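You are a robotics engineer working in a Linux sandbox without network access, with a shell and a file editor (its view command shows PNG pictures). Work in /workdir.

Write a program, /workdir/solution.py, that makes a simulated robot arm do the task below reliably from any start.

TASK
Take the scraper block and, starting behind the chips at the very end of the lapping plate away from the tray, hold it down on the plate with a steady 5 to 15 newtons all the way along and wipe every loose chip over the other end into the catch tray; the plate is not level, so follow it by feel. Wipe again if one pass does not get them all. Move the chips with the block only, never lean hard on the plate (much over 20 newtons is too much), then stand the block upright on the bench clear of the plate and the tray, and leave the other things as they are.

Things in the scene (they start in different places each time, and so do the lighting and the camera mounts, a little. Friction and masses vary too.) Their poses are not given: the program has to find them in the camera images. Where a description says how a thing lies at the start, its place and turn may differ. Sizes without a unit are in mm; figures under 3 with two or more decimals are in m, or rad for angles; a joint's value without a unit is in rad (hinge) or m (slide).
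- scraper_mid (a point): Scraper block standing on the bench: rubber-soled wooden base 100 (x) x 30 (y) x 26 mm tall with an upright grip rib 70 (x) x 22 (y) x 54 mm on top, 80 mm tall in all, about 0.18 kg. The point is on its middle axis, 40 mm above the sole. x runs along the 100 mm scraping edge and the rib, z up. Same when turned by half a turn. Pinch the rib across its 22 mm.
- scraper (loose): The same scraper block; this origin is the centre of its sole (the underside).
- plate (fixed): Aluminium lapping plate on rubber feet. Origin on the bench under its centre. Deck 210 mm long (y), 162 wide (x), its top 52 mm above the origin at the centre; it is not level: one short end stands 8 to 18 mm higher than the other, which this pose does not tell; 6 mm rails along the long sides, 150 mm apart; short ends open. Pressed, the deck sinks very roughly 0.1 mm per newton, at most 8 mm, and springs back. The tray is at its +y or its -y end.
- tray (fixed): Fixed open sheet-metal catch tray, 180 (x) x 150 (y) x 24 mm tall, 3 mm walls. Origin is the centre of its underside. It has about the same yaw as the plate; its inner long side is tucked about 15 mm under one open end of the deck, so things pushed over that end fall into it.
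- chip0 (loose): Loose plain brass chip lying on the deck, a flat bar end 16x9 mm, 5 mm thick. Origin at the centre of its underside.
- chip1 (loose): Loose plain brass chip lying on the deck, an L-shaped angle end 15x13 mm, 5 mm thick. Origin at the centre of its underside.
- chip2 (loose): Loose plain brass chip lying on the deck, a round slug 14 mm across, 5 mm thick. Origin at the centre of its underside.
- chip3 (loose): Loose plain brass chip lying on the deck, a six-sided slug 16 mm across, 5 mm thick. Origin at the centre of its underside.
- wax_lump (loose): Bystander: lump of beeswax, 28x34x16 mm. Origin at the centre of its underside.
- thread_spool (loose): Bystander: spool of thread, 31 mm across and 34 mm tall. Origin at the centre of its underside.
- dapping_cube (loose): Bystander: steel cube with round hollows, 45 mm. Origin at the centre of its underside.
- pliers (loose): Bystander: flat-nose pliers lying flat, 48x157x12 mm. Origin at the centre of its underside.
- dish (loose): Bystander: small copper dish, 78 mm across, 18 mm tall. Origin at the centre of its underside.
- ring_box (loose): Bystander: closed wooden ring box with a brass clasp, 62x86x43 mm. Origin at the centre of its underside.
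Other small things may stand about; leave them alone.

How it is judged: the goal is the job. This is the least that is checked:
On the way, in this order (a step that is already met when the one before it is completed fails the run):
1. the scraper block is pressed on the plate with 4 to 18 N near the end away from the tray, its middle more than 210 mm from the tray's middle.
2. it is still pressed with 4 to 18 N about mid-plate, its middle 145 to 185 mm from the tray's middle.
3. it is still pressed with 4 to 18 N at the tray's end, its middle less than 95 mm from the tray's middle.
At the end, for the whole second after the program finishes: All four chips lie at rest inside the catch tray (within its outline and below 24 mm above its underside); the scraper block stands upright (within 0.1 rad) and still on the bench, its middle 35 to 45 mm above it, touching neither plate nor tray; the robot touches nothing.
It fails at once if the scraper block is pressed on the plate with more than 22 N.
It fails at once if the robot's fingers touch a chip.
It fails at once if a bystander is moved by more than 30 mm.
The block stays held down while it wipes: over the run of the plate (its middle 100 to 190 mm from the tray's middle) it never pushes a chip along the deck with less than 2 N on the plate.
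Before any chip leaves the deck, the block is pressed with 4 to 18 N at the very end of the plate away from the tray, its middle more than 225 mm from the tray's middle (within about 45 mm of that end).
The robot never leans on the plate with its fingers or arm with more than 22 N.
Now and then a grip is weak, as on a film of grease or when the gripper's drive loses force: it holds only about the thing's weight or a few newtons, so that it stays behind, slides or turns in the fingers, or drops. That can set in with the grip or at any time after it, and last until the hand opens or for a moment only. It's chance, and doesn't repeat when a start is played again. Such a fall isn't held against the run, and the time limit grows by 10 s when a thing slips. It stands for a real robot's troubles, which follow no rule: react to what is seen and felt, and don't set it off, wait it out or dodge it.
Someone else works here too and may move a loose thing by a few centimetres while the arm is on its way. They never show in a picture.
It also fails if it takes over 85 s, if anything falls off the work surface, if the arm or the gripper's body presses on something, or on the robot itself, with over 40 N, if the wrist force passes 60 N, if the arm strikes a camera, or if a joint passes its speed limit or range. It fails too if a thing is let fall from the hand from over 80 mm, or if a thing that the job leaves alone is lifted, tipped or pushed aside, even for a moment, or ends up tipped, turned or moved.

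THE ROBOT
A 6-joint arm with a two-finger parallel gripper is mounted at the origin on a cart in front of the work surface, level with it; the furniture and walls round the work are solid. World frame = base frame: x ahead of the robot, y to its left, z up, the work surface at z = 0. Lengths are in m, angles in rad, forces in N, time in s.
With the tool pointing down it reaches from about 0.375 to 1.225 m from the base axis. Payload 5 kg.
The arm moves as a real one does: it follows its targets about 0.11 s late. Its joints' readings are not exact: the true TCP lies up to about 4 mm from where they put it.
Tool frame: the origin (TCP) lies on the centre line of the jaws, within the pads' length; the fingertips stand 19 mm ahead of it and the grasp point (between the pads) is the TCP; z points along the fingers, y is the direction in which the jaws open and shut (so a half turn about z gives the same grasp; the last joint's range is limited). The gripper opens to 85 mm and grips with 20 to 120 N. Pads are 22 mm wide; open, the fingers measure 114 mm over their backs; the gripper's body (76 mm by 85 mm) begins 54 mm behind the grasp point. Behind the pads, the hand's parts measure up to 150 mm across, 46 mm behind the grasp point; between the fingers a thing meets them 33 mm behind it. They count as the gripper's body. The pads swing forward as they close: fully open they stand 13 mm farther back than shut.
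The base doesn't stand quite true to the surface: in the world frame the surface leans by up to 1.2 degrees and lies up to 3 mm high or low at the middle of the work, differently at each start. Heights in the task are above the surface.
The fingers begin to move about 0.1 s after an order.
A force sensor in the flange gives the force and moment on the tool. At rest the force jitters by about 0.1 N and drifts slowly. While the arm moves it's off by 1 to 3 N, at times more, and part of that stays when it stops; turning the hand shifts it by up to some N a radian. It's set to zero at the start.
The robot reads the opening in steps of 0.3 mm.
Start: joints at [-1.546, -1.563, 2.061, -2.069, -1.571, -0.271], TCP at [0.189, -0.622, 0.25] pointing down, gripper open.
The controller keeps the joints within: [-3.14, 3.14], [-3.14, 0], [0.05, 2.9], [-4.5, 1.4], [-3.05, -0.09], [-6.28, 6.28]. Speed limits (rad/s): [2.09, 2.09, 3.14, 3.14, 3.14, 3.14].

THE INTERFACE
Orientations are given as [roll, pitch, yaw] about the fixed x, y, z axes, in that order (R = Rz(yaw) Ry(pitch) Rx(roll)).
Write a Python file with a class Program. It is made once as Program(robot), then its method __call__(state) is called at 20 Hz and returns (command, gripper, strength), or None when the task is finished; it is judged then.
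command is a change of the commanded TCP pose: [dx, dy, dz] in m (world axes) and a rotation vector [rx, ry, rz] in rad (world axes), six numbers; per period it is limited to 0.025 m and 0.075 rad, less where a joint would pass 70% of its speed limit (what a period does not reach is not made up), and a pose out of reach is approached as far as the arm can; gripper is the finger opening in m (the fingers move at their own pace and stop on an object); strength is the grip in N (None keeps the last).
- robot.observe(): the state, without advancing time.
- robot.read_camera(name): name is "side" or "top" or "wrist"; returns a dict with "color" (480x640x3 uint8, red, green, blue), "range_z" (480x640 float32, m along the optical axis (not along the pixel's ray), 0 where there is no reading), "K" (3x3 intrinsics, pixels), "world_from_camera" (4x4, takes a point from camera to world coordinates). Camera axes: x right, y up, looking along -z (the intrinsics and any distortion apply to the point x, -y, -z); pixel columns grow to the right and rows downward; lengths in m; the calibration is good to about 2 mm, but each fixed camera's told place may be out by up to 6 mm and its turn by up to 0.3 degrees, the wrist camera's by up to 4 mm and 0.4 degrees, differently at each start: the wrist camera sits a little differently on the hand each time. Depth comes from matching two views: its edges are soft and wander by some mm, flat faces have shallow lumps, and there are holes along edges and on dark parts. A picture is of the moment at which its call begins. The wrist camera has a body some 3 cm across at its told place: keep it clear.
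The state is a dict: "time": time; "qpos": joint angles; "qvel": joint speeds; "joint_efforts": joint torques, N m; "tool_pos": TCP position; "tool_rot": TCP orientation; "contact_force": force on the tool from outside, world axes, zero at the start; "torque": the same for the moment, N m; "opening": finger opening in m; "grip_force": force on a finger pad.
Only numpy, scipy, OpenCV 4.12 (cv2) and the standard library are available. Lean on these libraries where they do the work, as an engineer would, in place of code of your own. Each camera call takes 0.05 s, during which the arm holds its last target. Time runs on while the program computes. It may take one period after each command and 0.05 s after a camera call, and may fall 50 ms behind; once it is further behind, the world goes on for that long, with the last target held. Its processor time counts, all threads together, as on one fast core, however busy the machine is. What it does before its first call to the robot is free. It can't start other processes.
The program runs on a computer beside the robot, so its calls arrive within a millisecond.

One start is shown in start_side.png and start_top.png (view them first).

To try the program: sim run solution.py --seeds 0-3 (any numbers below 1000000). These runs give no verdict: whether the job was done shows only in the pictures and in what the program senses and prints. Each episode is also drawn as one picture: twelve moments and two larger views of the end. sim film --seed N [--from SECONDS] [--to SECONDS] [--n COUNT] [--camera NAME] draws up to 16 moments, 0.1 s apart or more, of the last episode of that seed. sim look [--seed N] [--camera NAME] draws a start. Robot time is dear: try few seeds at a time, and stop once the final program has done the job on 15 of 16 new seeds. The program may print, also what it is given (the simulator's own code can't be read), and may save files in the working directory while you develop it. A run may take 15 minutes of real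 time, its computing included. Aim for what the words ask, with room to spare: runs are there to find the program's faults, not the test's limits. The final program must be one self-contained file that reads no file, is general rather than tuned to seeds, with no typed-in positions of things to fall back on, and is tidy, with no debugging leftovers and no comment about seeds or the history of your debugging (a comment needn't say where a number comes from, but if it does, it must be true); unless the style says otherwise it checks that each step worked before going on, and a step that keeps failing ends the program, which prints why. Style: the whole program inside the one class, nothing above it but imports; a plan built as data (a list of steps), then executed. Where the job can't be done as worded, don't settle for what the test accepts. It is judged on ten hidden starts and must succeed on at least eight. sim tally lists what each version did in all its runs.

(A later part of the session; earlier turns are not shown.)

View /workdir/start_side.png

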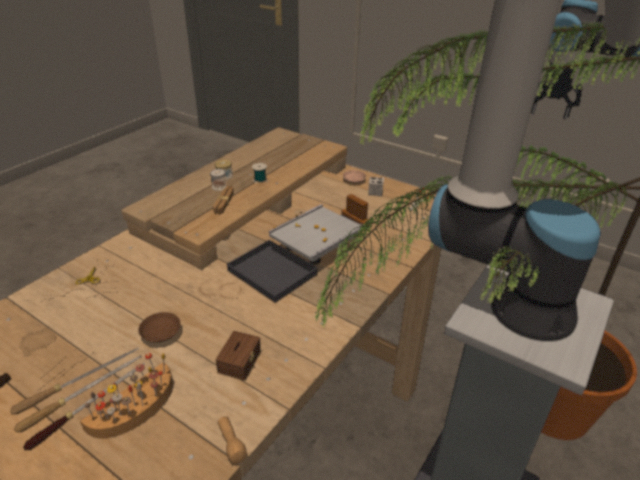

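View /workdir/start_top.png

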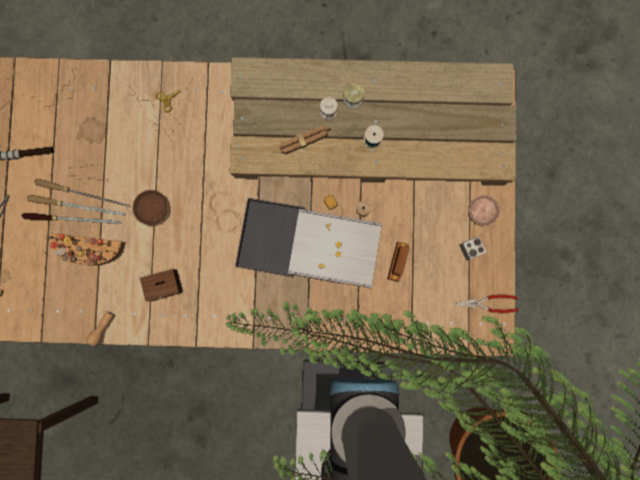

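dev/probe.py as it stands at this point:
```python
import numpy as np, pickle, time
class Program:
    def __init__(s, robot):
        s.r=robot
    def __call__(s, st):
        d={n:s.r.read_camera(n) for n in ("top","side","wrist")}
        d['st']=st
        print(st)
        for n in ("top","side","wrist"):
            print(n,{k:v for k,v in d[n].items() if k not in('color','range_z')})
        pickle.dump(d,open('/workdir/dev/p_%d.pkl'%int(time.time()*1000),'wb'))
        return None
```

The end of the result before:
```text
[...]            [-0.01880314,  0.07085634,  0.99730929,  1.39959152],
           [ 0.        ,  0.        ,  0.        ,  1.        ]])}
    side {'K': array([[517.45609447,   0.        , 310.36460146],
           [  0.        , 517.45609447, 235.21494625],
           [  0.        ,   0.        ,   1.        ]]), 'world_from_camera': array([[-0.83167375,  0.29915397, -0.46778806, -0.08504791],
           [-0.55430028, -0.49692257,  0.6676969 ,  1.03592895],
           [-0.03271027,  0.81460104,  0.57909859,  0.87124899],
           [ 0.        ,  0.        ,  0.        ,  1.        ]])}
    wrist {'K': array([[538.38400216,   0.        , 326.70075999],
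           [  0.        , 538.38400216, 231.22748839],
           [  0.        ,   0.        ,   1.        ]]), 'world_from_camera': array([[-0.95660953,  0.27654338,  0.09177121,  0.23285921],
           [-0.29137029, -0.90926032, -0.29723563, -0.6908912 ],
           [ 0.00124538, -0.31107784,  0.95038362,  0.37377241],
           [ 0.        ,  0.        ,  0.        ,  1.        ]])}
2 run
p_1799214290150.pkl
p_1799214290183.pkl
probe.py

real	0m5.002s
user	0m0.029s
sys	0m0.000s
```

```bash
cd /workdir; cat > dev/u.py <<'E'
import numpy as np, cv2, pickle, glob
def cloud(f):
    z=f['range_z']; K=f['K']; T=f['world_from_camera']
    v,u=np.mgrid[:480,:640]
    p=np.stack([(u-K[0,2])/K[0,0]*z,-(v-K[1,2])/K[1,1]*z,-z],-1)
    P=p@T[:3,:3].T+T[:3,3]
    P[z<=0]=np.nan
    return P
def cm(z,a,b):
    i=cv2.applyColorMap((np.clip((np.nan_to_num(z)-a)/(b-a),0,1)*255).astype(np.uint8),cv2.COLORMAP_TURBO)
    i[np.isnan(z)]=0
    return i
E
cd dev; python3 -c "
from u import *
d=pickle.load(open(sorted(glob.glob('p_*.pkl'))[0],'rb'))
P=cloud(d['top']);S=cloud(d['side'])
a=np.hstack([cm(P[...,2],-.02,.1),cm(P[...,2],-.1,1)]);b=np.hstack([cm(S[...,2],-.1,1),d['wrist']['color'][...,::-1]])
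cv2.imwrite('/tmp/a.png',np.vstack([a,b]))
for nm,Q,c in (('top',P,d['top']['color']),('side',S,d['side']['color'])):
  c=c.astype(int);g=(c[...,1]>c[...,0]+10)&(c[...,1]>c[...,2]+20)&(Q[...,2]>0.05)
  print(nm,np.nanpercentile(Q[g],[1,10,50,90,99],axis=0))
"
```

View /tmp/a.png

```text
top [[ 0.01043896 -0.49382704  0.05987896]
 [ 0.13189669 -0.39900895  0.1127894 ]
 [ 0.30475053 -0.21479855  0.43240916]
 [ 0.40330054  0.10772042  0.49147626]
 [ 0.42324776  0.31327305  0.51062823]]
side [[ 0.00359542 -1.02534644  0.05219221]
 [ 0.03476575 -0.65782814  0.08582318]
 [ 0.24559997 -0.21556911  0.39959508]
 [ 0.41617696  0.15863187  0.50261844]
 [ 0.547032    0.30117209  0.53433553]]
```

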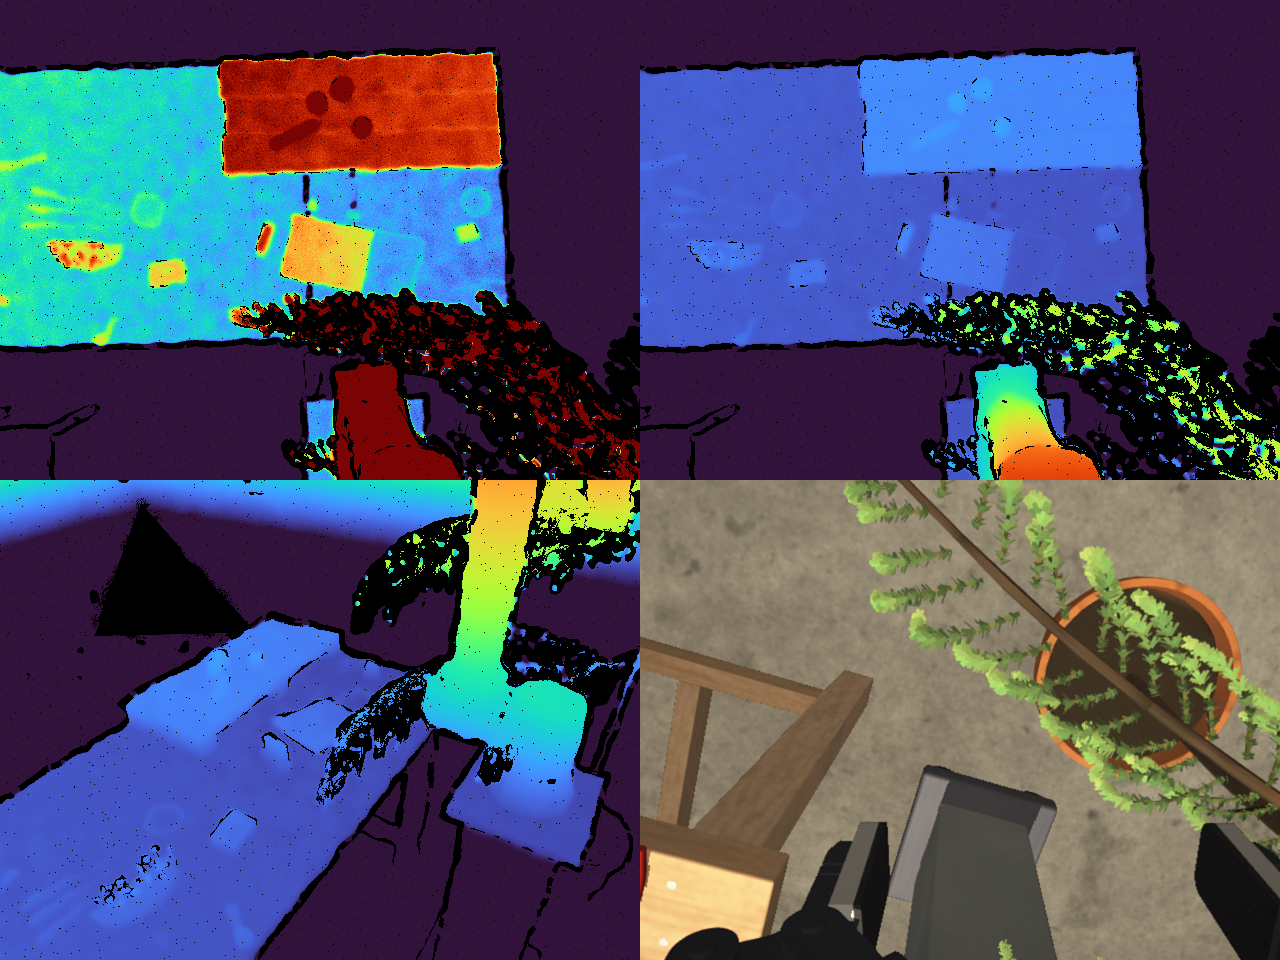

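```bash
cd /workdir; rm dev/p_*.pkl; cat > dev/probe.py <<'E'
import numpy as np, pickle, time
from scipy.spatial.transform import Rotation as Rot
class Program:
    def __init__(s, robot):
        s.r=robot; s.g=s.run(); s.log=[]; s.d={}
    def __call__(s, st):
        s.st=st
        c=next(s.g,None)
        if c is None:
            s.d['log']=s.log
            pickle.dump(s.d,open('/workdir/dev/p_%d.pkl'%int(time.time()*1000),'wb')); return None
        s.log.append((st,s.p.copy()))
        return c,s.o,40
    def move(s,p,yaw,T):
        R=Rot.from_euler('xyz',[np.pi,0,yaw]); p0=s.p.copy(); w=(R*s.R.inv()).as_rotvec(); n=int(T*20); l=0
        for i in range(1,n+1):
            u=i/n; a=u**3*(10-15*u+6*u*u); d=(np.array(p)-p0)*(a-l); s.p=s.p+d
            yield np.r_[d,w*(a-l)]; l=a
        s.R=R
        for i in range(8): yield np.zeros(6)
    def snap(s,k,n): s.d[k]=s.r.read_camera(n); s.d[k]['st']=s.st
    def run(s):
        s.p=s.st['tool_pos'].copy(); s.R=Rot.from_euler('xyz',s.st['tool_rot']); s.o=.085
        s.snap('top','top'); s.snap('side','side')
        yield from s.move([.55,0,.27],0,2.8)
        s.snap('w0','wrist'); s.snap('top1','top')
        yield from s.move([.55,0,.18],0,1)
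        s.snap('w1','wrist')
        yield from s.move([.55,0.06,.18],0,2)
E
sim run dev/probe.py --seeds 1-4; cd dev; python3 -c "
from u import *
r=[]
for f in sorted(glob.glob('p_*.pkl')):
  d=pickle.load(open(f,'rb'))
  r.append(np.hstack([d['w0']['color'][...,::-1],cm(cloud(d['w0'])[...,2],-.02,.1),d['w1']['color'][...,::-1]]))
cv2.imwrite('/tmp/a.png',np.vstack(r))
np.set_printoptions(precision=2,suppress=True)
for st,p in d['log'][::3]: print('%.2f'%st['time'],(st['tool_pos']-p)*1000,st['contact_force'],st['torque'])
"
```

View /tmp/a.png

```text
seed 1: ran (8.55 s)
  peaks (forces smoothed over 0.04 s; joint_speed as a share of its limit): {'wrist_N': 0.82, 'joint_speed': 0.46}
seed 2: ran (8.55 s)
  peaks (forces smoothed over 0.04 s; joint_speed as a share of its limit): {'wrist_N': 0.83, 'joint_speed': 0.46}
seed 3: ran (8.55 s)
  peaks (forces smoothed over 0.04 s; joint_speed as a share of its limit): {'wrist_N': 0.82, 'joint_speed': 0.46}
seed 4: ran (8.55 s)
  peaks (forces smoothed over 0.04 s; joint_speed as a share of its limit): {'wrist_N': 0.81, 'joint_speed': 0.46}
seed 1 drawn, picture: /workdir/pics/film_6_1.png
seed 2 drawn, picture: /workdir/pics/film_6_2.png
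seed 3 drawn, picture: /workdir/pics/film_6_3.png
seed 4 drawn, picture: /workdir/pics/film_6_4.png
4 run
0.00 [-0.02 -0.03 -0.  ] [0. 0. 0.] [ 0.   -0.    0.01]
0.25 [-1.08 -1.89 -0.05] [-0.1  -0.24  0.29] [-0.02  0.02 -0.  ]
0.40 [-4.42 -7.62 -0.24] [-0.87 -0.26  0.29] [-0.06  0.03 -0.01]
0.55 [ -9.42 -16.26  -0.53] [-1.18 -0.9  -0.94] [-0.09  0.05  0.  ]
0.70 [-15.25 -26.37  -0.85] [-1.14 -1.43 -0.17] [-0.11  0.05 -0.  ]
0.85 [-21.19 -36.83  -1.12] [-0.15  0.18 -0.27] [-0.11  0.05 -0.  ]
1.00 [-26.63 -46.52  -1.35] [ 0.13 -2.15 -1.68] [-0.11  0.03  0.  ]
1.15 [-31.08 -54.6   -1.54] [ 0.57 -0.91  1.54] [-0.12  0.02  0.01]
1.30 [-34.24 -60.47  -1.71] [ 1.4  -0.59  0.25] [-0.1  -0.    0.02]
1.45 [-35.89 -63.71  -1.82] [ 4.63 -1.9  -1.47] [-0.08 -0.03  0.01]
1.60 [-35.96 -64.14  -1.82] [ 1.94 -2.92  0.21] [-0.06 -0.07  0.02]
1.75 [-34.52 -61.58  -1.83] [ 4.96 -4.16 -0.79] [-0.05 -0.09  0.04]
1.90 [-31.6  -56.33  -1.69] [ 5.19 -1.31  0.87] [-0.02 -0.12  0.04]
2.05 [-27.38 -48.67  -1.39] [ 4.58 -0.86  1.3 ] [-0.   -0.16  0.05]
2.20 [-22.14 -39.2   -1.1 ] [ 5.34 -1.63  0.76] [ 0.02 -0.18  0.04]
2.35 [-16.3  -28.73  -0.8 ] [ 7.13 -1.83 -0.74] [ 0.03 -0.21  0.06]
2.50 [-10.45 -18.32  -0.51] [ 6.48 -2.85 -0.47] [ 0.03 -0.22  0.06]
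2.65 [-5.27 -9.19 -0.26] [ 5.78 -1.9   1.05] [ 0.01 -0.2   0.06]
2.80 [-1.59 -2.75 -0.06] [ 5.65 -2.17  0.2 ] [-0.01 -0.2   0.07]
2.95 [-0.18 -0.29 -0.01] [ 6.03 -1.73 -0.08] [-0.05 -0.18  0.06]
3.10 [-0.01 -0.02  0.  ] [ 5.97 -2.4  -0.02] [-0.07 -0.17  0.06]
3.25 [ 0.   -0.    0.01] [ 5.6  -2.03  0.09] [-0.07 -0.16  0.06]
3.50 [ 0.   -0.    2.34] [ 6.03 -2.36  0.14] [-0.07 -0.16  0.06]
3.65 [ 0.13 -0.04 11.77] [ 5.83 -1.5  -0.16] [-0.05 -0.17  0.06]
3.80 [ 0.17 -0.04 21.57] [ 5.86 -2.18  1.22] [-0.06 -0.15  0.06]
3.95 [ 0.22 -0.07 25.22] [ 4.88 -2.07  0.13] [-0.07 -0.14  0.05]
4.10 [ 0.09 -0.03 20.25] [ 6.17 -2.14 -1.39] [-0.07 -0.16  0.07]
4.25 [-0.03 -0.    9.81] [ 6.06 -2.25 -1.35] [-0.07 -0.18  0.07]
4.40 [-0.17  0.05  1.58] [ 5.88 -1.9   0.13] [-0.06 -0.16  0.05]
4.55 [-0.06  0.02  0.05] [ 6.19 -1.58  0.32] [-0.06 -0.17  0.06]
4.70 [-0.01 -0.    0.01] [ 6.37 -2.03  0.52] [-0.05 -0.16  0.06]
4.90 [-0.01 -0.08  0.  ] [ 6.21 -2.03  0.1 ] [-0.05 -0.16  0.06]
5.05 [-0.01 -0.85  0.  ] [ 6.22 -1.85  0.12] [-0.07 -0.16  0.06]
5.20 [ 0.   -2.43  0.  ] [ 6.08 -2.05  0.15] [-0.08 -0.17  0.06]
5.35 [ 0.01 -4.36  0.02] [ 5.78 -2.59  0.01] [-0.09 -0.16  0.07]
5.50 [ 0.01 -6.21  0.  ] [ 6.25 -2.49  0.01] [-0.09 -0.16  0.06]
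5.65 [ 0.01 -7.66  0.01] [ 6.48 -2.05 -0.32] [-0.09 -0.16  0.06]
5.80 [ 0.01 -8.47  0.  ] [ 6.36 -2.55  0.51] [-0.08 -0.17  0.06]
5.95 [ 0.02 -8.55  0.01] [ 5.56 -2.73 -0.44] [-0.08 -0.15  0.07]
6.10 [ 0.01 -7.87  0.  ] [ 5.95 -1.7  -0.14] [-0.06 -0.17  0.06]
6.25 [-0.   -6.53  0.  ] [ 5.73 -2.33  0.22] [-0.06 -0.16  0.06]
6.40 [-0.   -4.74  0.  ] [ 6.36 -2.81  0.47] [-0.07 -0.16  0.06]
6.55 [-0.   -2.79  0.01] [ 6.47 -2.39 -0.  ] [-0.06 -0.17  0.07]
6.70 [-0.01 -1.1   0.  ] [ 6.35 -2.65 -0.12] [-0.07 -0.17  0.07]
6.85 [-0.01 -0.17  0.  ] [ 6.21 -2.16  0.03] [-0.07 -0.18  0.07]
7.00 [-0.   -0.01 -0.  ] [ 6.28 -2.65 -0.23] [-0.08 -0.17  0.07]
7.15 [ 0.   -0.    0.01] [ 6.44 -2.62  0.4 ] [-0.09 -0.17  0.07]
```

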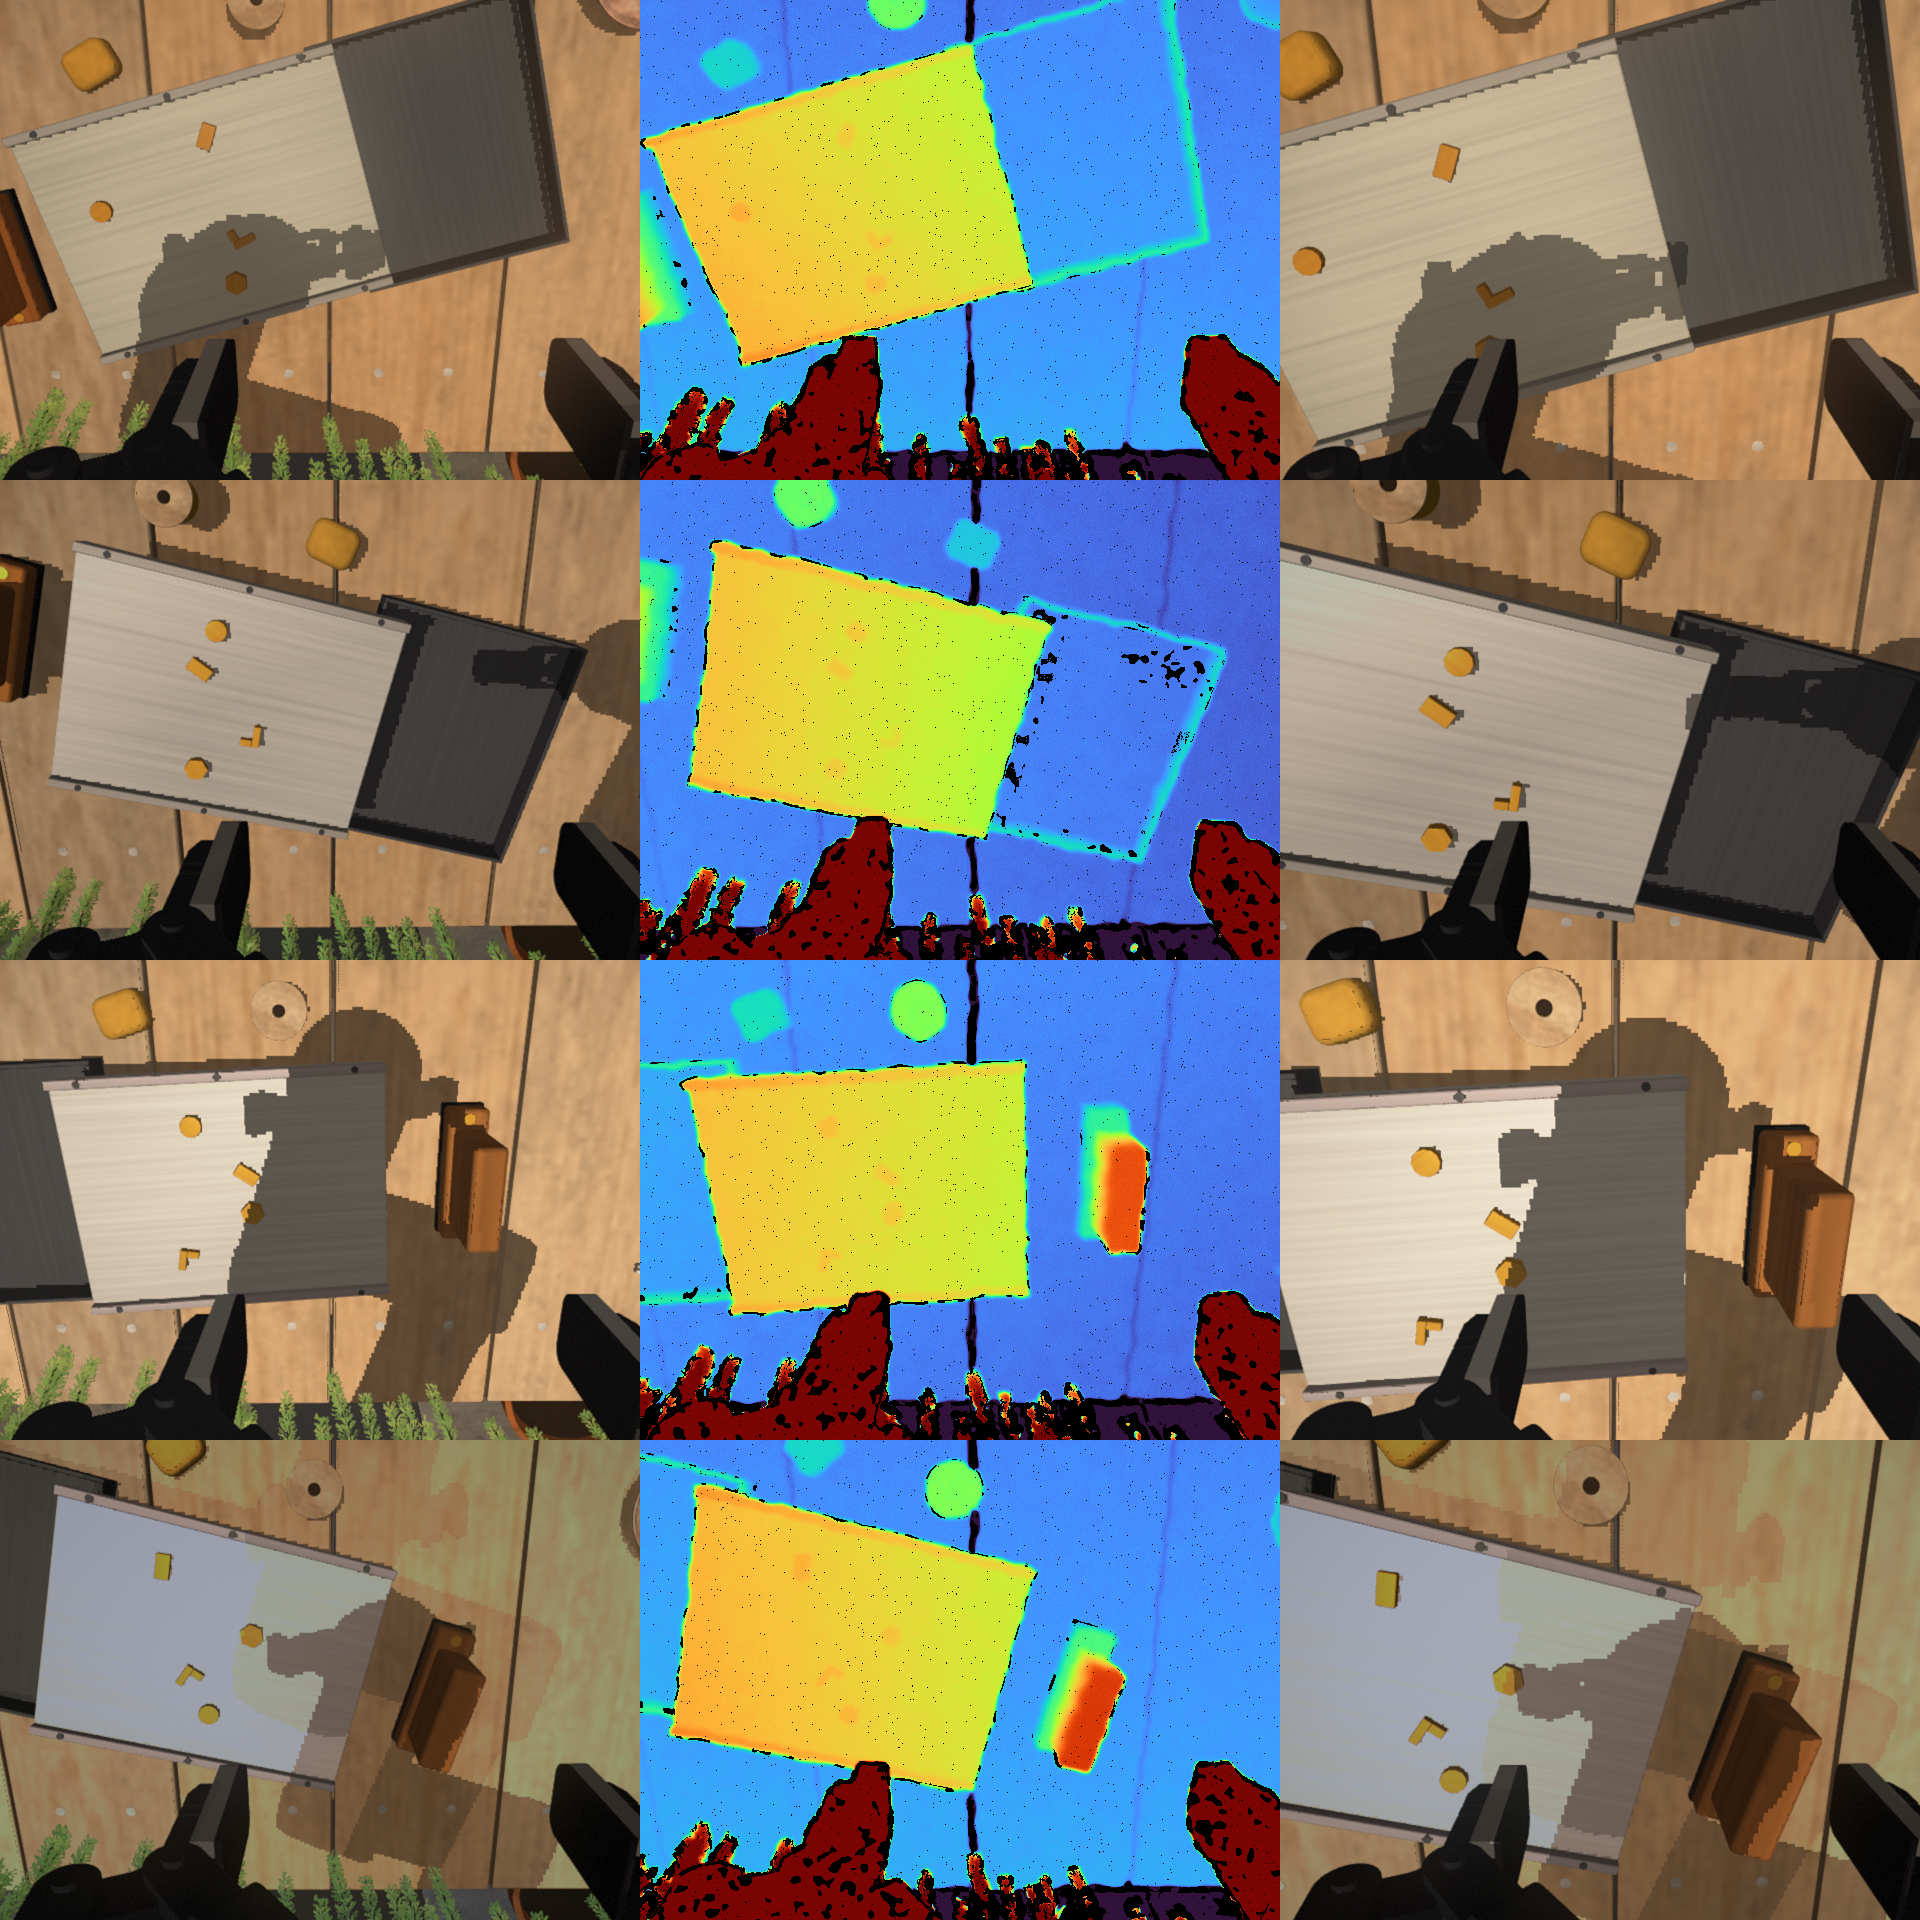

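```bash
cd /workdir/dev; cat > t1.py <<'E'
from u import *
import time
np.set_printoptions(precision=4,suppress=True)
def plane(P,tols):
    c=np.array([0,0,np.median(P[:,2])]);A=np.c_[P[:,:2],np.ones(len(P))]
    for t in tols:
        k=abs(P[:,2]-A@c)<t
        c=np.linalg.lstsq(A[k],P[k,2],rcond=None)[0]
    return c
def H(P,c): return P[...,2]-P[...,:2]@c[:2]-c[2]
def blobs(m,n):
    N,l,s,_=cv2.connectedComponentsWithStats(m.astype(np.uint8))
    return [l==i for i in range(1,N) if s[i,4]>n]
def rect(Q):
    (x,y),(a,b),t=cv2.minAreaRect((Q[:,:2]*1000).astype(np.float32))
    if a<b: a,b,t=b,a,t+90
    return np.array([x,y,a,b,(t+90)%180-90]).round(1)
ims=[]
for f in sorted(glob.glob('p_*.pkl')):
  d=pickle.load(open(f,'rb'));print(f)
  for k in ('top','w0'):
    P=cloud(d[k]);Q=P[::4,::4].reshape(-1,3);Q=Q[abs(Q[:,2])<.03]
    b=plane(Q,(.02,.008,.004,.003));h=H(P,b)
    print(k,'bench',b,b@[.55,0,1])
    m=cv2.morphologyEx(((h>.034)&(h<.074)).astype(np.uint8),cv2.MORPH_OPEN,np.ones((3,3)))
    for B in blobs(m,1500):
        c=plane(P[B],(.02,.006,.003,.002));e=H(P,c)
        r=rect(P[B&(e>-.004)&(e<.009)])
        if r[3]>100:
          a=np.radians(r[4]);print('  deck',r,rect(P[B&(e>-.008)&(e<.009)]),'slope',(c-b)[:2]@[np.cos(a),np.sin(a)],(c-b)[:2]@[-np.sin(a),np.cos(a)],'h',(c-b)@[r[0]/1e3,r[1]/1e3,1])
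          if k=='w0':
            col=d[k]['color'].astype(float)+4; q=col[...,2]/col[...,:2].mean(-1); q/=np.median(q[B]); ims.append(np.hstack([cm(q,0,1.2),cm(e,-.004,.008)]))
    for B in blobs((h>.068)&(h<.09),60):
        r=rect(P[B])
        if 40<r[2]<100 and r[3]<40: print('  rib',r,np.median(h[B]),rect(P[B&(h>np.median(h[B])-.004)]))
cv2.imwrite('/tmp/a.png',np.vstack([np.hstack(ims[:2]),np.hstack(ims[2:])]))
E
python3 t1.py
```

View /tmp/a.png

```text
p_1799214415250.pkl
top bench [-0.0174  0.0012  0.0078] -0.0017488170083129351
  deck [530.4  97.4 204.2 157.4 -75.1] [530.8  98.8 209.6 160.4 -75.5] slope -0.06551035775397739 -0.008321209709858828 h 0.05149588858407561
  rib [485.2 259.7  62.   18.3   8.8] 0.07551767012430588 [485.4 259.1  57.5  15.6   9.4]
  rib [352.8 299.4  51.5  11.5  62.5] 0.077160203248492 [353.4 297.9  45.6   9.1  61.3]
w0 bench [-0.0201  0.0029  0.013 ] 0.0018777455093653313
  deck [527.7  99.4 212.5 165.7 -74.8] [526.5  99.6 215.5 167.7 -74.6] slope -0.0569669450103266 -0.00342903422449378 h 0.05127679012397289
p_1799214415557.pkl
top bench [0.0039 0.0153 0.0038] 0.005897978612716999
  deck [531.1  86.6 204.2 160.3  76.3] [531.7  87.3 206.4 161.1  76.4] slope 0.06368221310294844 0.011527107586133295 h 0.05125274870469396
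  rib [571.4 243.9  60.1  16.1 -24.7] 0.07673701430103247 [571.7 243.4  59.2  14.2 -25.8]
  rib [369.1 293.9  58.5  23.   61.9] 0.07766859002798826 [368.9 291.7  53.2  19.7  68.2]
w0 bench [-0.0038  0.0133 -0.0009] -0.0029934411639693068
  deck [519.1  89.7 214.1 168.   75.6] [517.8  89.9 216.3 170.7  75.6] slope 0.06874792040686098 -0.0009841457725102705 h 0.052116872083691215
p_1799214415973.pkl
top bench [ 0.0169  0.0024 -0.0117] -0.0024320137873876154
  deck [516.9  71.9 205.1 160.1 -87. ] [517.2  72.3 205.7 165.3 -86.9] slope -0.036204841092640445 0.01301959224235104 h 0.05167278174279022
  rib [520.9 -88.5  60.2  19.    3.9] 0.07732823561289931 [519.4 -88.7  56.7  16.3   8.9]
w0 bench [ 0.0112  0.016  -0.0058] 0.00033317930935508524
  deck [513.   87.2 212.2 167.4 -87.1] [512.   88.  215.6 169.6 -87.2] slope -0.040674093639851895 0.0008394270261155953 h 0.051304549714674116
  rib [516.8 -79.1  74.1  25.7   0.9] 0.07911108124293463 [518.6 -77.9  69.6  22.4   0.2]
p_1799214417751.pkl
top bench [-0.0156 -0.004   0.0027] -0.005866927165673686
  deck [529.5  95.2 207.2 161.8  73.9] [529.7  95.4 209.3 163.8  74.1] slope 0.058485436580713146 -0.0009196000262327131 h 0.051574675249515825
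  rib [487.9 -58.9  63.3  15.6 -17.2] 0.07633388530200691 [488.7 -58.9  60.1  15.  -18.2]
  rib [356.9 292.6  48.1  22.6  71.1] 0.08064333913653762 [357.1 290.3  45.4  20.4  64.9]
w0 bench [-0.0188  0.0046  0.0135] 0.003192288479969635
  deck [529.2  99.2 209.7 165.9  75.7] [527.8  99.7 212.6 168.8  75.7] slope 0.06468999087640945 0.0008611923173402538 h 0.05142247981465745
  rib [491.4 -58.1  72.2  25.5 -16.7] 0.07888747846963513 [493.6 -56.8  68.   22.  -16.3]
```

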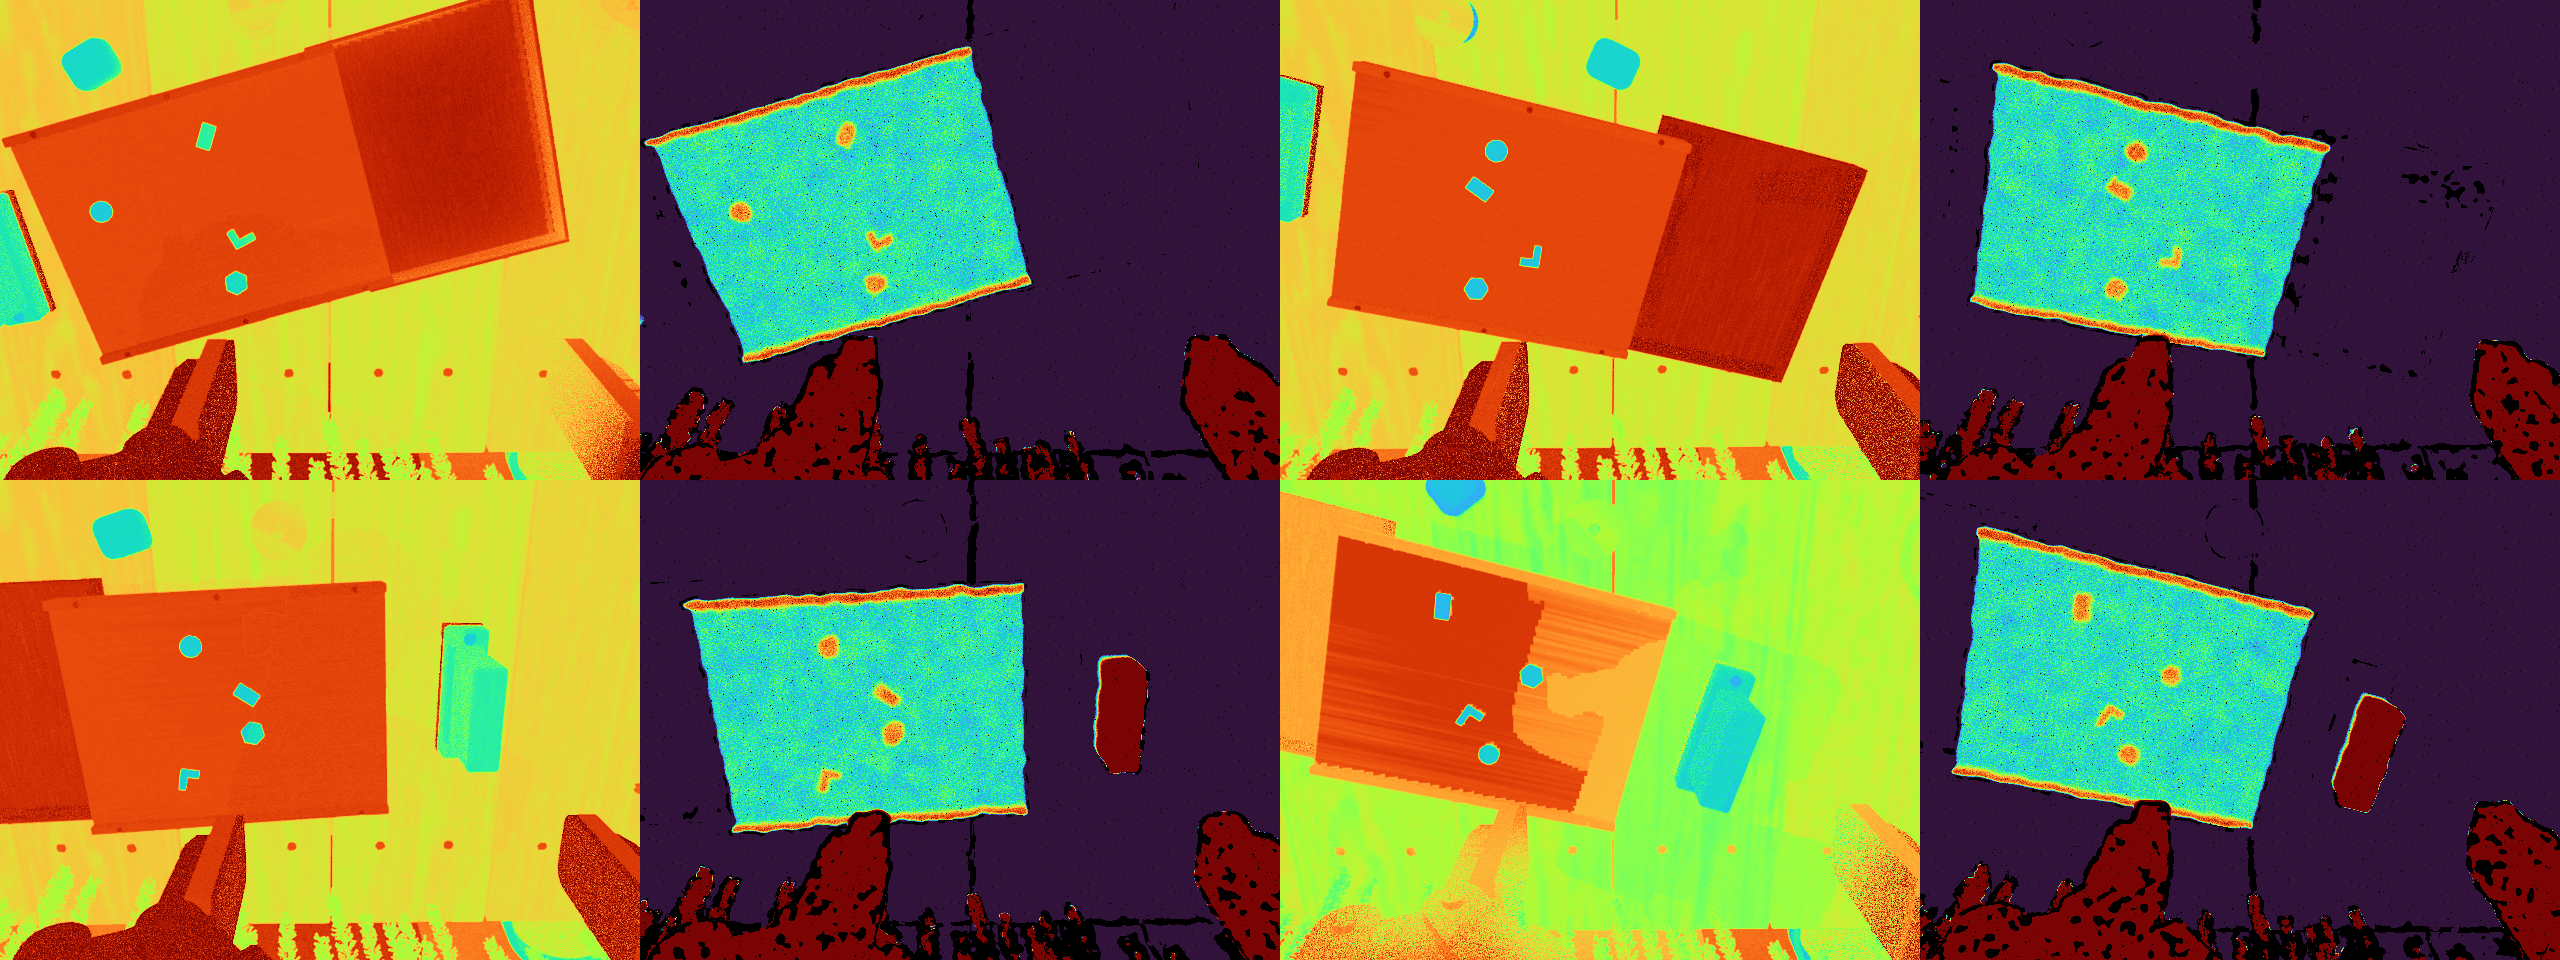

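```bash
cd /workdir; mkdir -p dev/old; mv dev/p_*.pkl dev/old/; cat > solution.py <<'E'
import cv2
import numpy as np
from scipy.spatial.transform import Rotation


class Program:
    DT = 0.05
    DECK_LENGTH, DECK_WIDTH, RAIL_GAP, DECK_TOP = 0.210, 0.162, 0.150, 0.052
    TRAY_DISTANCE = 0.165
    SOLE = np.array([0.100, 0.030])
    RIB = np.array([0.070, 0.022])
    BASE_TOP, RIB_TOP = 0.026, 0.080
    GRIP_HEIGHT = 0.052
    OPEN, STRENGTH = 0.046, 80.0
    PRESS = 10.0
    WIPE_SPEED = 0.035
    CARRY = 0.016
    DOWN = np.diag([1.0, -1.0, -1.0, 1.0])

    class Failed(Exception):
        pass

    def __init__(self, robot):
        self.robot = robot
        self.state = robot.observe()
        self.target = self.tool()
        self.jaws = 0.085
        self.runner = self.execute()

    def __call__(self, state):
        self.state = state
        command = next(self.runner, None)
        return None if command is None else (command, self.jaws, self.STRENGTH)

    def execute(self):
        self.survey()
        yield from self.measure_plate()
        yield from self.grip()
        yield from self.lift()
        for i in range(2):
            if len(self.chips):
                yield from self.touch_down()
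                yield from self.wipe()
                yield from self.inspect()
        yield from self.park()

    def survey(self):
        points, color = self.look("top")
        self.bench = self.fit_bench(points)
        self.deck = self.find_deck(points)
        shade = []
        for side in (1, -1):
            local = self.into(self.deck, points)
            inside = (abs(local[..., 0]) < 0.06) & (abs(local[..., 1] - side * 0.175) < 0.04) & (local[..., 2] < -0.02)
            shade.append(np.median(color[inside].sum(-1)))
        self.toward = 1 if shade[0] < shade[1] else -1
        self.block = self.find_block(points, self.station(0, -0.16)[:3, 3], 0.15)
        print(shade, self.deck[:3, 3], self.block[:3, 3])

    def measure_plate(self):
        yield from self.move(self.level(self.deck) @ self.shift(-0.01, 0.02, 0.24) @ self.DOWN, 0.28)
        points, color = self.look("wrist")
        self.bench = self.fit_bench(points)
        self.deck = self.find_deck(points)
        self.chips = self.find_chips(points, color)
        print(self.chips)

    def grip(self):
        self.jaws = self.OPEN
        for height in (0.19, 0.125):
            yield from self.move(self.block @ self.shift(0, 0, height) @ self.DOWN)
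            points, _ = self.look("wrist")
            self.block = self.find_block(points, self.block[:3, 3], 0.15)
            print("block", self.block[:3, 3], self.into(self.deck, self.block[:3, 3]))
        yield from self.move(self.block @ self.shift(0, 0, 0.11) @ self.DOWN, settle=0)
        yield from self.move(self.block @ self.shift(0, 0, self.GRIP_HEIGHT) @ self.DOWN, 0.07)
        self.look("wrist")
        self.jaws = 0.0
        yield from self.wait(0.8)
        self.hold = np.linalg.inv(self.tool()) @ self.block
        self.home = self.block
        self.look("wrist")

    def lift(self):
        yield from self.carry(self.block @ self.shift(0, 0, 0.012))
        self.look("wrist")
        yield from self.carry(self.block @ self.shift(0, 0, 0.075))
        self.look("wrist")

    def touch_down(self):
        across = np.sort(self.chips[:, 0])
        if across[-1] - across[0] < 0.08:
            lane = (across[-1] + across[0]) / 2
        else:
            lane = across[0] + 0.035
        self.lane = np.clip(lane, -0.018, 0.018)
        self.run = min(-0.088, self.chips[:, 1].min() - 0.031)
        yield from self.carry(self.station(self.lane, self.run, self.CARRY), settle=0)
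        yield from self.carry(self.station(self.lane, self.run, 0.004))
        self.look("wrist")
        self.zero = yield from self.tare()
        self.height = 0.004
        while self.pressing() < 1.5:
            self.height -= 0.004 * self.DT
            yield from self.step_to(self.station(self.lane, self.run, self.height) @ np.linalg.inv(self.hold))
        for _ in range(16):
            yield from self.press(0)

    def pressing(self):
        return (self.state["contact_force"] - self.zero) @ self.deck[:3, 2]

    def press(self, speed):
        self.run += speed * self.DT
        self.height += np.clip(0.00025 * (self.pressing() - self.PRESS), -0.003, 0.006) * self.DT
        yield from self.step_to(self.station(self.lane, self.run, self.height) @ np.linalg.inv(self.hold))

    def wipe(self):
        speed = 0
        while self.run < 0.095:
            speed = min(speed + 0.003, self.WIPE_SPEED, 0.005 + 3 * (0.095 - self.run))
            yield from self.press(speed)
        for _ in range(6):
            yield from self.press(0)
        self.look("wrist")

    def inspect(self):
        found = []
        for run in (self.run, 0, -0.088):
            yield from self.carry(self.station(self.lane, run, self.CARRY))
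            chips = self.find_chips(*self.look("wrist"))
            print(run, chips)
            found += list(chips)
        self.chips = np.array(found)

    def park(self):
        yield from self.carry(self.home @ self.shift(0, 0, 0.075), settle=0)
        yield from self.carry(self.home @ self.shift(0, 0, 0.004))
        zero = yield from self.tare()
        while (self.state["contact_force"] - zero)[2] < 2:
            yield from self.step_to(self.shift(0, 0, -0.0002) @ self.target)
        yield from self.wait(0.3)
        self.jaws = self.OPEN
        yield from self.wait(0.6)
        yield from self.move(self.shift(0, 0, 0.1) @ self.target)
        self.look("wrist")

    # motion
    def tool(self):
        pose = self.shift(*self.state["tool_pos"])
        pose[:3, :3] = Rotation.from_euler("xyz", self.state["tool_rot"]).as_matrix()
        return pose

    def step_to(self, pose):
        turn = Rotation.from_matrix(pose[:3, :3] @ self.target[:3, :3].T).as_rotvec()
        command = np.r_[pose[:3, 3] - self.target[:3, 3], turn]
        self.target = pose
        yield command

    def wait(self, seconds):
        for _ in range(round(seconds / self.DT)):
            yield np.zeros(6)

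    def tare(self):
        readings = []
        for _ in range(4):
            yield np.zeros(6)
            readings.append(self.state["contact_force"])
        return np.mean(readings, axis=0)

    def move(self, goal, speed=0.14, settle=0.25):
        start = self.target
        travel = goal[:3, 3] - start[:3, 3]
        turn = Rotation.from_matrix(goal[:3, :3] @ start[:3, :3].T).as_rotvec()
        distance = np.linalg.norm(travel)
        duration = max(distance / speed, np.linalg.norm(turn) / 0.6, 2.5 * np.sqrt(distance), 0.15)
        count = int(np.ceil(duration / self.DT))
        for u in np.arange(1, count + 1) / count:
            share = u**3 * (10 - 15 * u + 6 * u**2)
            pose = self.shift(*(start[:3, 3] + share * travel))
            pose[:3, :3] = Rotation.from_rotvec(share * turn).as_matrix() @ start[:3, :3]
            yield from self.step_to(pose)
        yield from self.wait(settle)

    def carry(self, sole, speed=0.11, settle=0.25):
        yield from self.move(sole @ np.linalg.inv(self.hold), speed, settle)

    # geometry
    @staticmethod
    def shift(x, y, z):
        pose = np.eye(4)
        pose[:3, 3] = x, y, z
        return pose

    @staticmethod
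    def into(frame, points):
        return (points - frame[:3, 3]) @ frame[:3, :3]

    @staticmethod
    def above(plane, points):
        return points[..., 2] - points[..., :2] @ plane[:2] - plane[2]

    def frame_on(self, plane, xy, heading):
        z = np.array([-plane[0], -plane[1], 1.0])
        x = np.r_[heading, plane[:2] @ heading] * (1 if heading[0] > 0 else -1)
        axes = np.column_stack([x, np.cross(z, x), z])
        pose = self.shift(*xy, plane[:2] @ xy + plane[2])
        pose[:3, :3] = axes / np.linalg.norm(axes, axis=0)
        return pose

    def level(self, frame):
        return self.frame_on(self.bench, frame[:2, 3], frame[:2, 0])

    def station(self, lane, run, height=0.0):
        return self.deck @ self.shift(lane, self.toward * run, height)

    # vision
    def look(self, camera):
        shot = self.robot.read_camera(camera)
        depth, K, pose = shot["range_z"], shot["K"], shot["world_from_camera"]
        depth = np.where(depth > 0, depth, np.nan)
        row, col = np.indices(depth.shape)
        local = np.stack([(col - K[0, 2]) / K[0, 0], (K[1, 2] - row) / K[1, 1], -np.ones(depth.shape)], -1)
        return (local * depth[..., None]) @ pose[:3, :3].T + pose[:3, 3], shot["color"].astype(np.float32)

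    def fit_plane(self, points, tolerances):
        plane = np.array([0.0, 0.0, np.median(points[:, 2])])
        for tolerance in tolerances:
            near = points[abs(self.above(plane, points)) < tolerance]
            plane = np.linalg.lstsq(np.c_[near[:, :2], np.ones(len(near))], near[:, 2], rcond=None)[0]
        return plane

    def fit_bench(self, points):
        sample = points[::4, ::4].reshape(-1, 3)
        return self.fit_plane(sample[abs(sample[:, 2]) < 0.03], (0.02, 0.008, 0.004, 0.003))

    @staticmethod
    def blobs(mask, least):
        mask = cv2.morphologyEx(mask.astype(np.uint8), cv2.MORPH_OPEN, np.ones((3, 3), np.uint8))
        count, labels, stats, _ = cv2.connectedComponentsWithStats(mask)
        return [labels == i for i in range(1, count) if stats[i, cv2.CC_STAT_AREA] >= least]

    @staticmethod
    def rectangle(points):
        centre, size, angle = cv2.minAreaRect(points[:, :2].astype(np.float32) * 1000)
        angle = np.radians(angle + (90 if size[0] < size[1] else 0))
        return np.array(centre) / 1000, np.sort(size)[::-1] / 1000, np.array([np.cos(angle), np.sin(angle)])

    def find_deck(self, points):
        best, least = None, 0.04
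        for blob in self.blobs(abs(self.above(self.bench, points) - self.DECK_TOP) < 0.02, 1500):
            patch = points[blob]
            plane = self.fit_plane(patch[::3], (0.02, 0.006, 0.003, 0.002))
            centre, size, along = self.rectangle(patch[abs(self.above(plane, patch) - 0.003) < 0.006])
            misfit = abs(size - (self.DECK_LENGTH, self.DECK_WIDTH)).sum()
            if misfit < least:
                best, least = self.frame_on(plane, centre, np.array([along[1], -along[0]])), misfit
        return best

    def find_block(self, points, near, reach):
        height = self.above(self.bench, points)
        close = np.linalg.norm(points[..., :2] - near[:2], axis=-1) < reach
        best, least = None, 0.035
        for blob in self.blobs(close & (abs(height - self.RIB_TOP + 0.001) < 0.009), 50):
            top = points[blob & (height > np.median(height[blob]) - 0.005)]
            top = top + np.r_[self.bench[:2], 0] * self.RIB_TOP
            centre, size, along = self.rectangle(top)
            misfit = abs(size - self.RIB).sum()
            print("rib", size, np.median(height[blob]))
            if misfit < least:
                best, least = self.frame_on(self.bench, centre, along), misfit
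        return best

    def find_chips(self, points, color):
        local = self.into(self.deck, points)
        on_deck = (abs(local[..., 0]) < self.RAIL_GAP / 2) & (abs(local[..., 1]) < self.DECK_LENGTH / 2) & (abs(local[..., 2] - 0.003) < 0.007)
        blue = (color[..., 2] + 4) / (color[..., :2].mean(-1) + 4)
        brass = on_deck & (blue < 0.6 * np.median(blue[on_deck]))
        chips = [np.median(local[blob], axis=0)[:2] * (1, self.toward) for blob in self.blobs(brass, 60)]
        return np.array(chips).reshape(-1, 2)
E
cat > dev/tail.py <<'E'


import pickle as _pk, time as _t
_Base = Program
class _Rob:
    def __init__(s, r): s.r=r; s.shots=[]
    def observe(s): return s.r.observe()
    def read_camera(s, n):
        f=s.r.read_camera(n); s.shots.append((n,s.p.state,f)); return f
class Program(_Base):
    def __init__(s, robot):
        s._r=_Rob(robot); s._r.p=s; s._log=[]
        super().__init__(s._r)
    def _dump(s):
        keep={k:v for k,v in s.__dict__.items() if isinstance(v,(np.ndarray,float,int))}
        _pk.dump(dict(log=s._log,shots=s._r.shots,vars=keep),open('/workdir/dev/p_%d.pkl'%int(_t.time()*1000),'wb'))
    def __call__(s, st):
        try: c=super().__call__(st)
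        except Exception:
            s._dump(); raise
        g=s.runner; names=[]
        while g is not None and hasattr(g,'gi_code'): names.append(g.gi_code.co_name); g=g.gi_yieldfrom
        s._log.append(dict(st,target=s.target.copy(),names=names,zero=getattr(s,'zero',None),height=getattr(s,'height',None),run=getattr(s,'run',None)))
        if c is None: s._dump()
        return c
E
cat > dev/go.sh <<'E'
cd /workdir; mv dev/p_*.pkl dev/old/ 2>/dev/null; cat solution.py dev/tail.py $2 > dev/logged.py; sim run dev/logged.py --seeds $1
E
sh dev/go.sh 1-2
```

```text
seed 1: ran (43.55 s)
  peaks (forces smoothed over 0.04 s; joint_speed as a share of its limit): {'wrist_N': 9.76, 'joint_speed': 0.56}
  printed:
    rib [0.05745161 0.0143689 ] 0.07627241520081693
    [np.float32(455.0), np.float32(258.0)] [0.53057147 0.09913269 0.05035144] [ 4.84001465e-01  2.59395721e-01 -2.99444315e-04]
    [[ 0.05057074  0.0121622 ]
     [ 0.02337706 -0.0673089 ]
     [-0.02005123  0.01002134]
     [-0.04871827  0.00048442]]
    rib [0.0701159  0.02125192] 0.07851260202532268
    rib [0.01769645 0.00199876] 0.07382025074568555
    rib [0.00821739 0.00457395] 0.08051201491232565
    rib [0.01706917 0.00878885] 0.07455342552337374
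    rib [0.01161845 0.00302235] 0.08390525304207096
    block [0.48212939 0.2572583  0.00274996] [ 0.00153049  0.16590857 -0.06067549]
    rib [0.07138441 0.02180218] 0.07834085285227929
    block [0.48240106 0.25657477 0.0027447 ] [ 0.00160916  0.16517851 -0.06063223]
    0.09523349991891866 [[0.05224659 0.01392607]]
    0 [[0.05149751 0.01313935]]
    -0.088 []
    0.09520631796006865 []
    0 []
    -0.088 []
seed 2: ran (41.2 s)
  peaks (forces smoothed over 0.04 s; joint_speed as a share of its limit): {'wrist_N': 16.27, 'joint_speed': 0.54}
  printed:
    rib [0.05555589 0.01420931] 0.07768774596875379
    [np.float32(457.0), np.float32(246.0)] [0.53214935 0.0863665  0.05820639] [0.57037219 0.24544604 0.00972652]
    [[ 0.04972663 -0.01627121]
     [ 0.02282485 -0.02204139]
     [-0.01807876  0.02178797]
     [-0.04663723 -0.0122929 ]]
    rib [0.06922665 0.02177558] 0.08014204551831688
    block [ 5.62616821e-01  2.48426987e-01 -3.06134750e-05] [ 0.00376865  0.16176745 -0.06314061]
    rib [0.07177153 0.02187539] 0.08016359302826273
    block [ 5.62681946e-01  2.48203964e-01 -3.31824061e-05] [ 0.00388675  0.16156787 -0.06312624]
    0.09520631796006865 [[ 0.05214729 -0.0158692 ]]
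    0 [[ 0.05100187 -0.01644209]]
    -0.088 [[ 0.0500594  -0.01679203]]
    0.09520631796006865 []
    0 []
    -0.088 []
seed 1 drawn, picture: /workdir/pics/film_8_1.png
seed 2 drawn, picture: /workdir/pics/film_8_2.png
2 run
```

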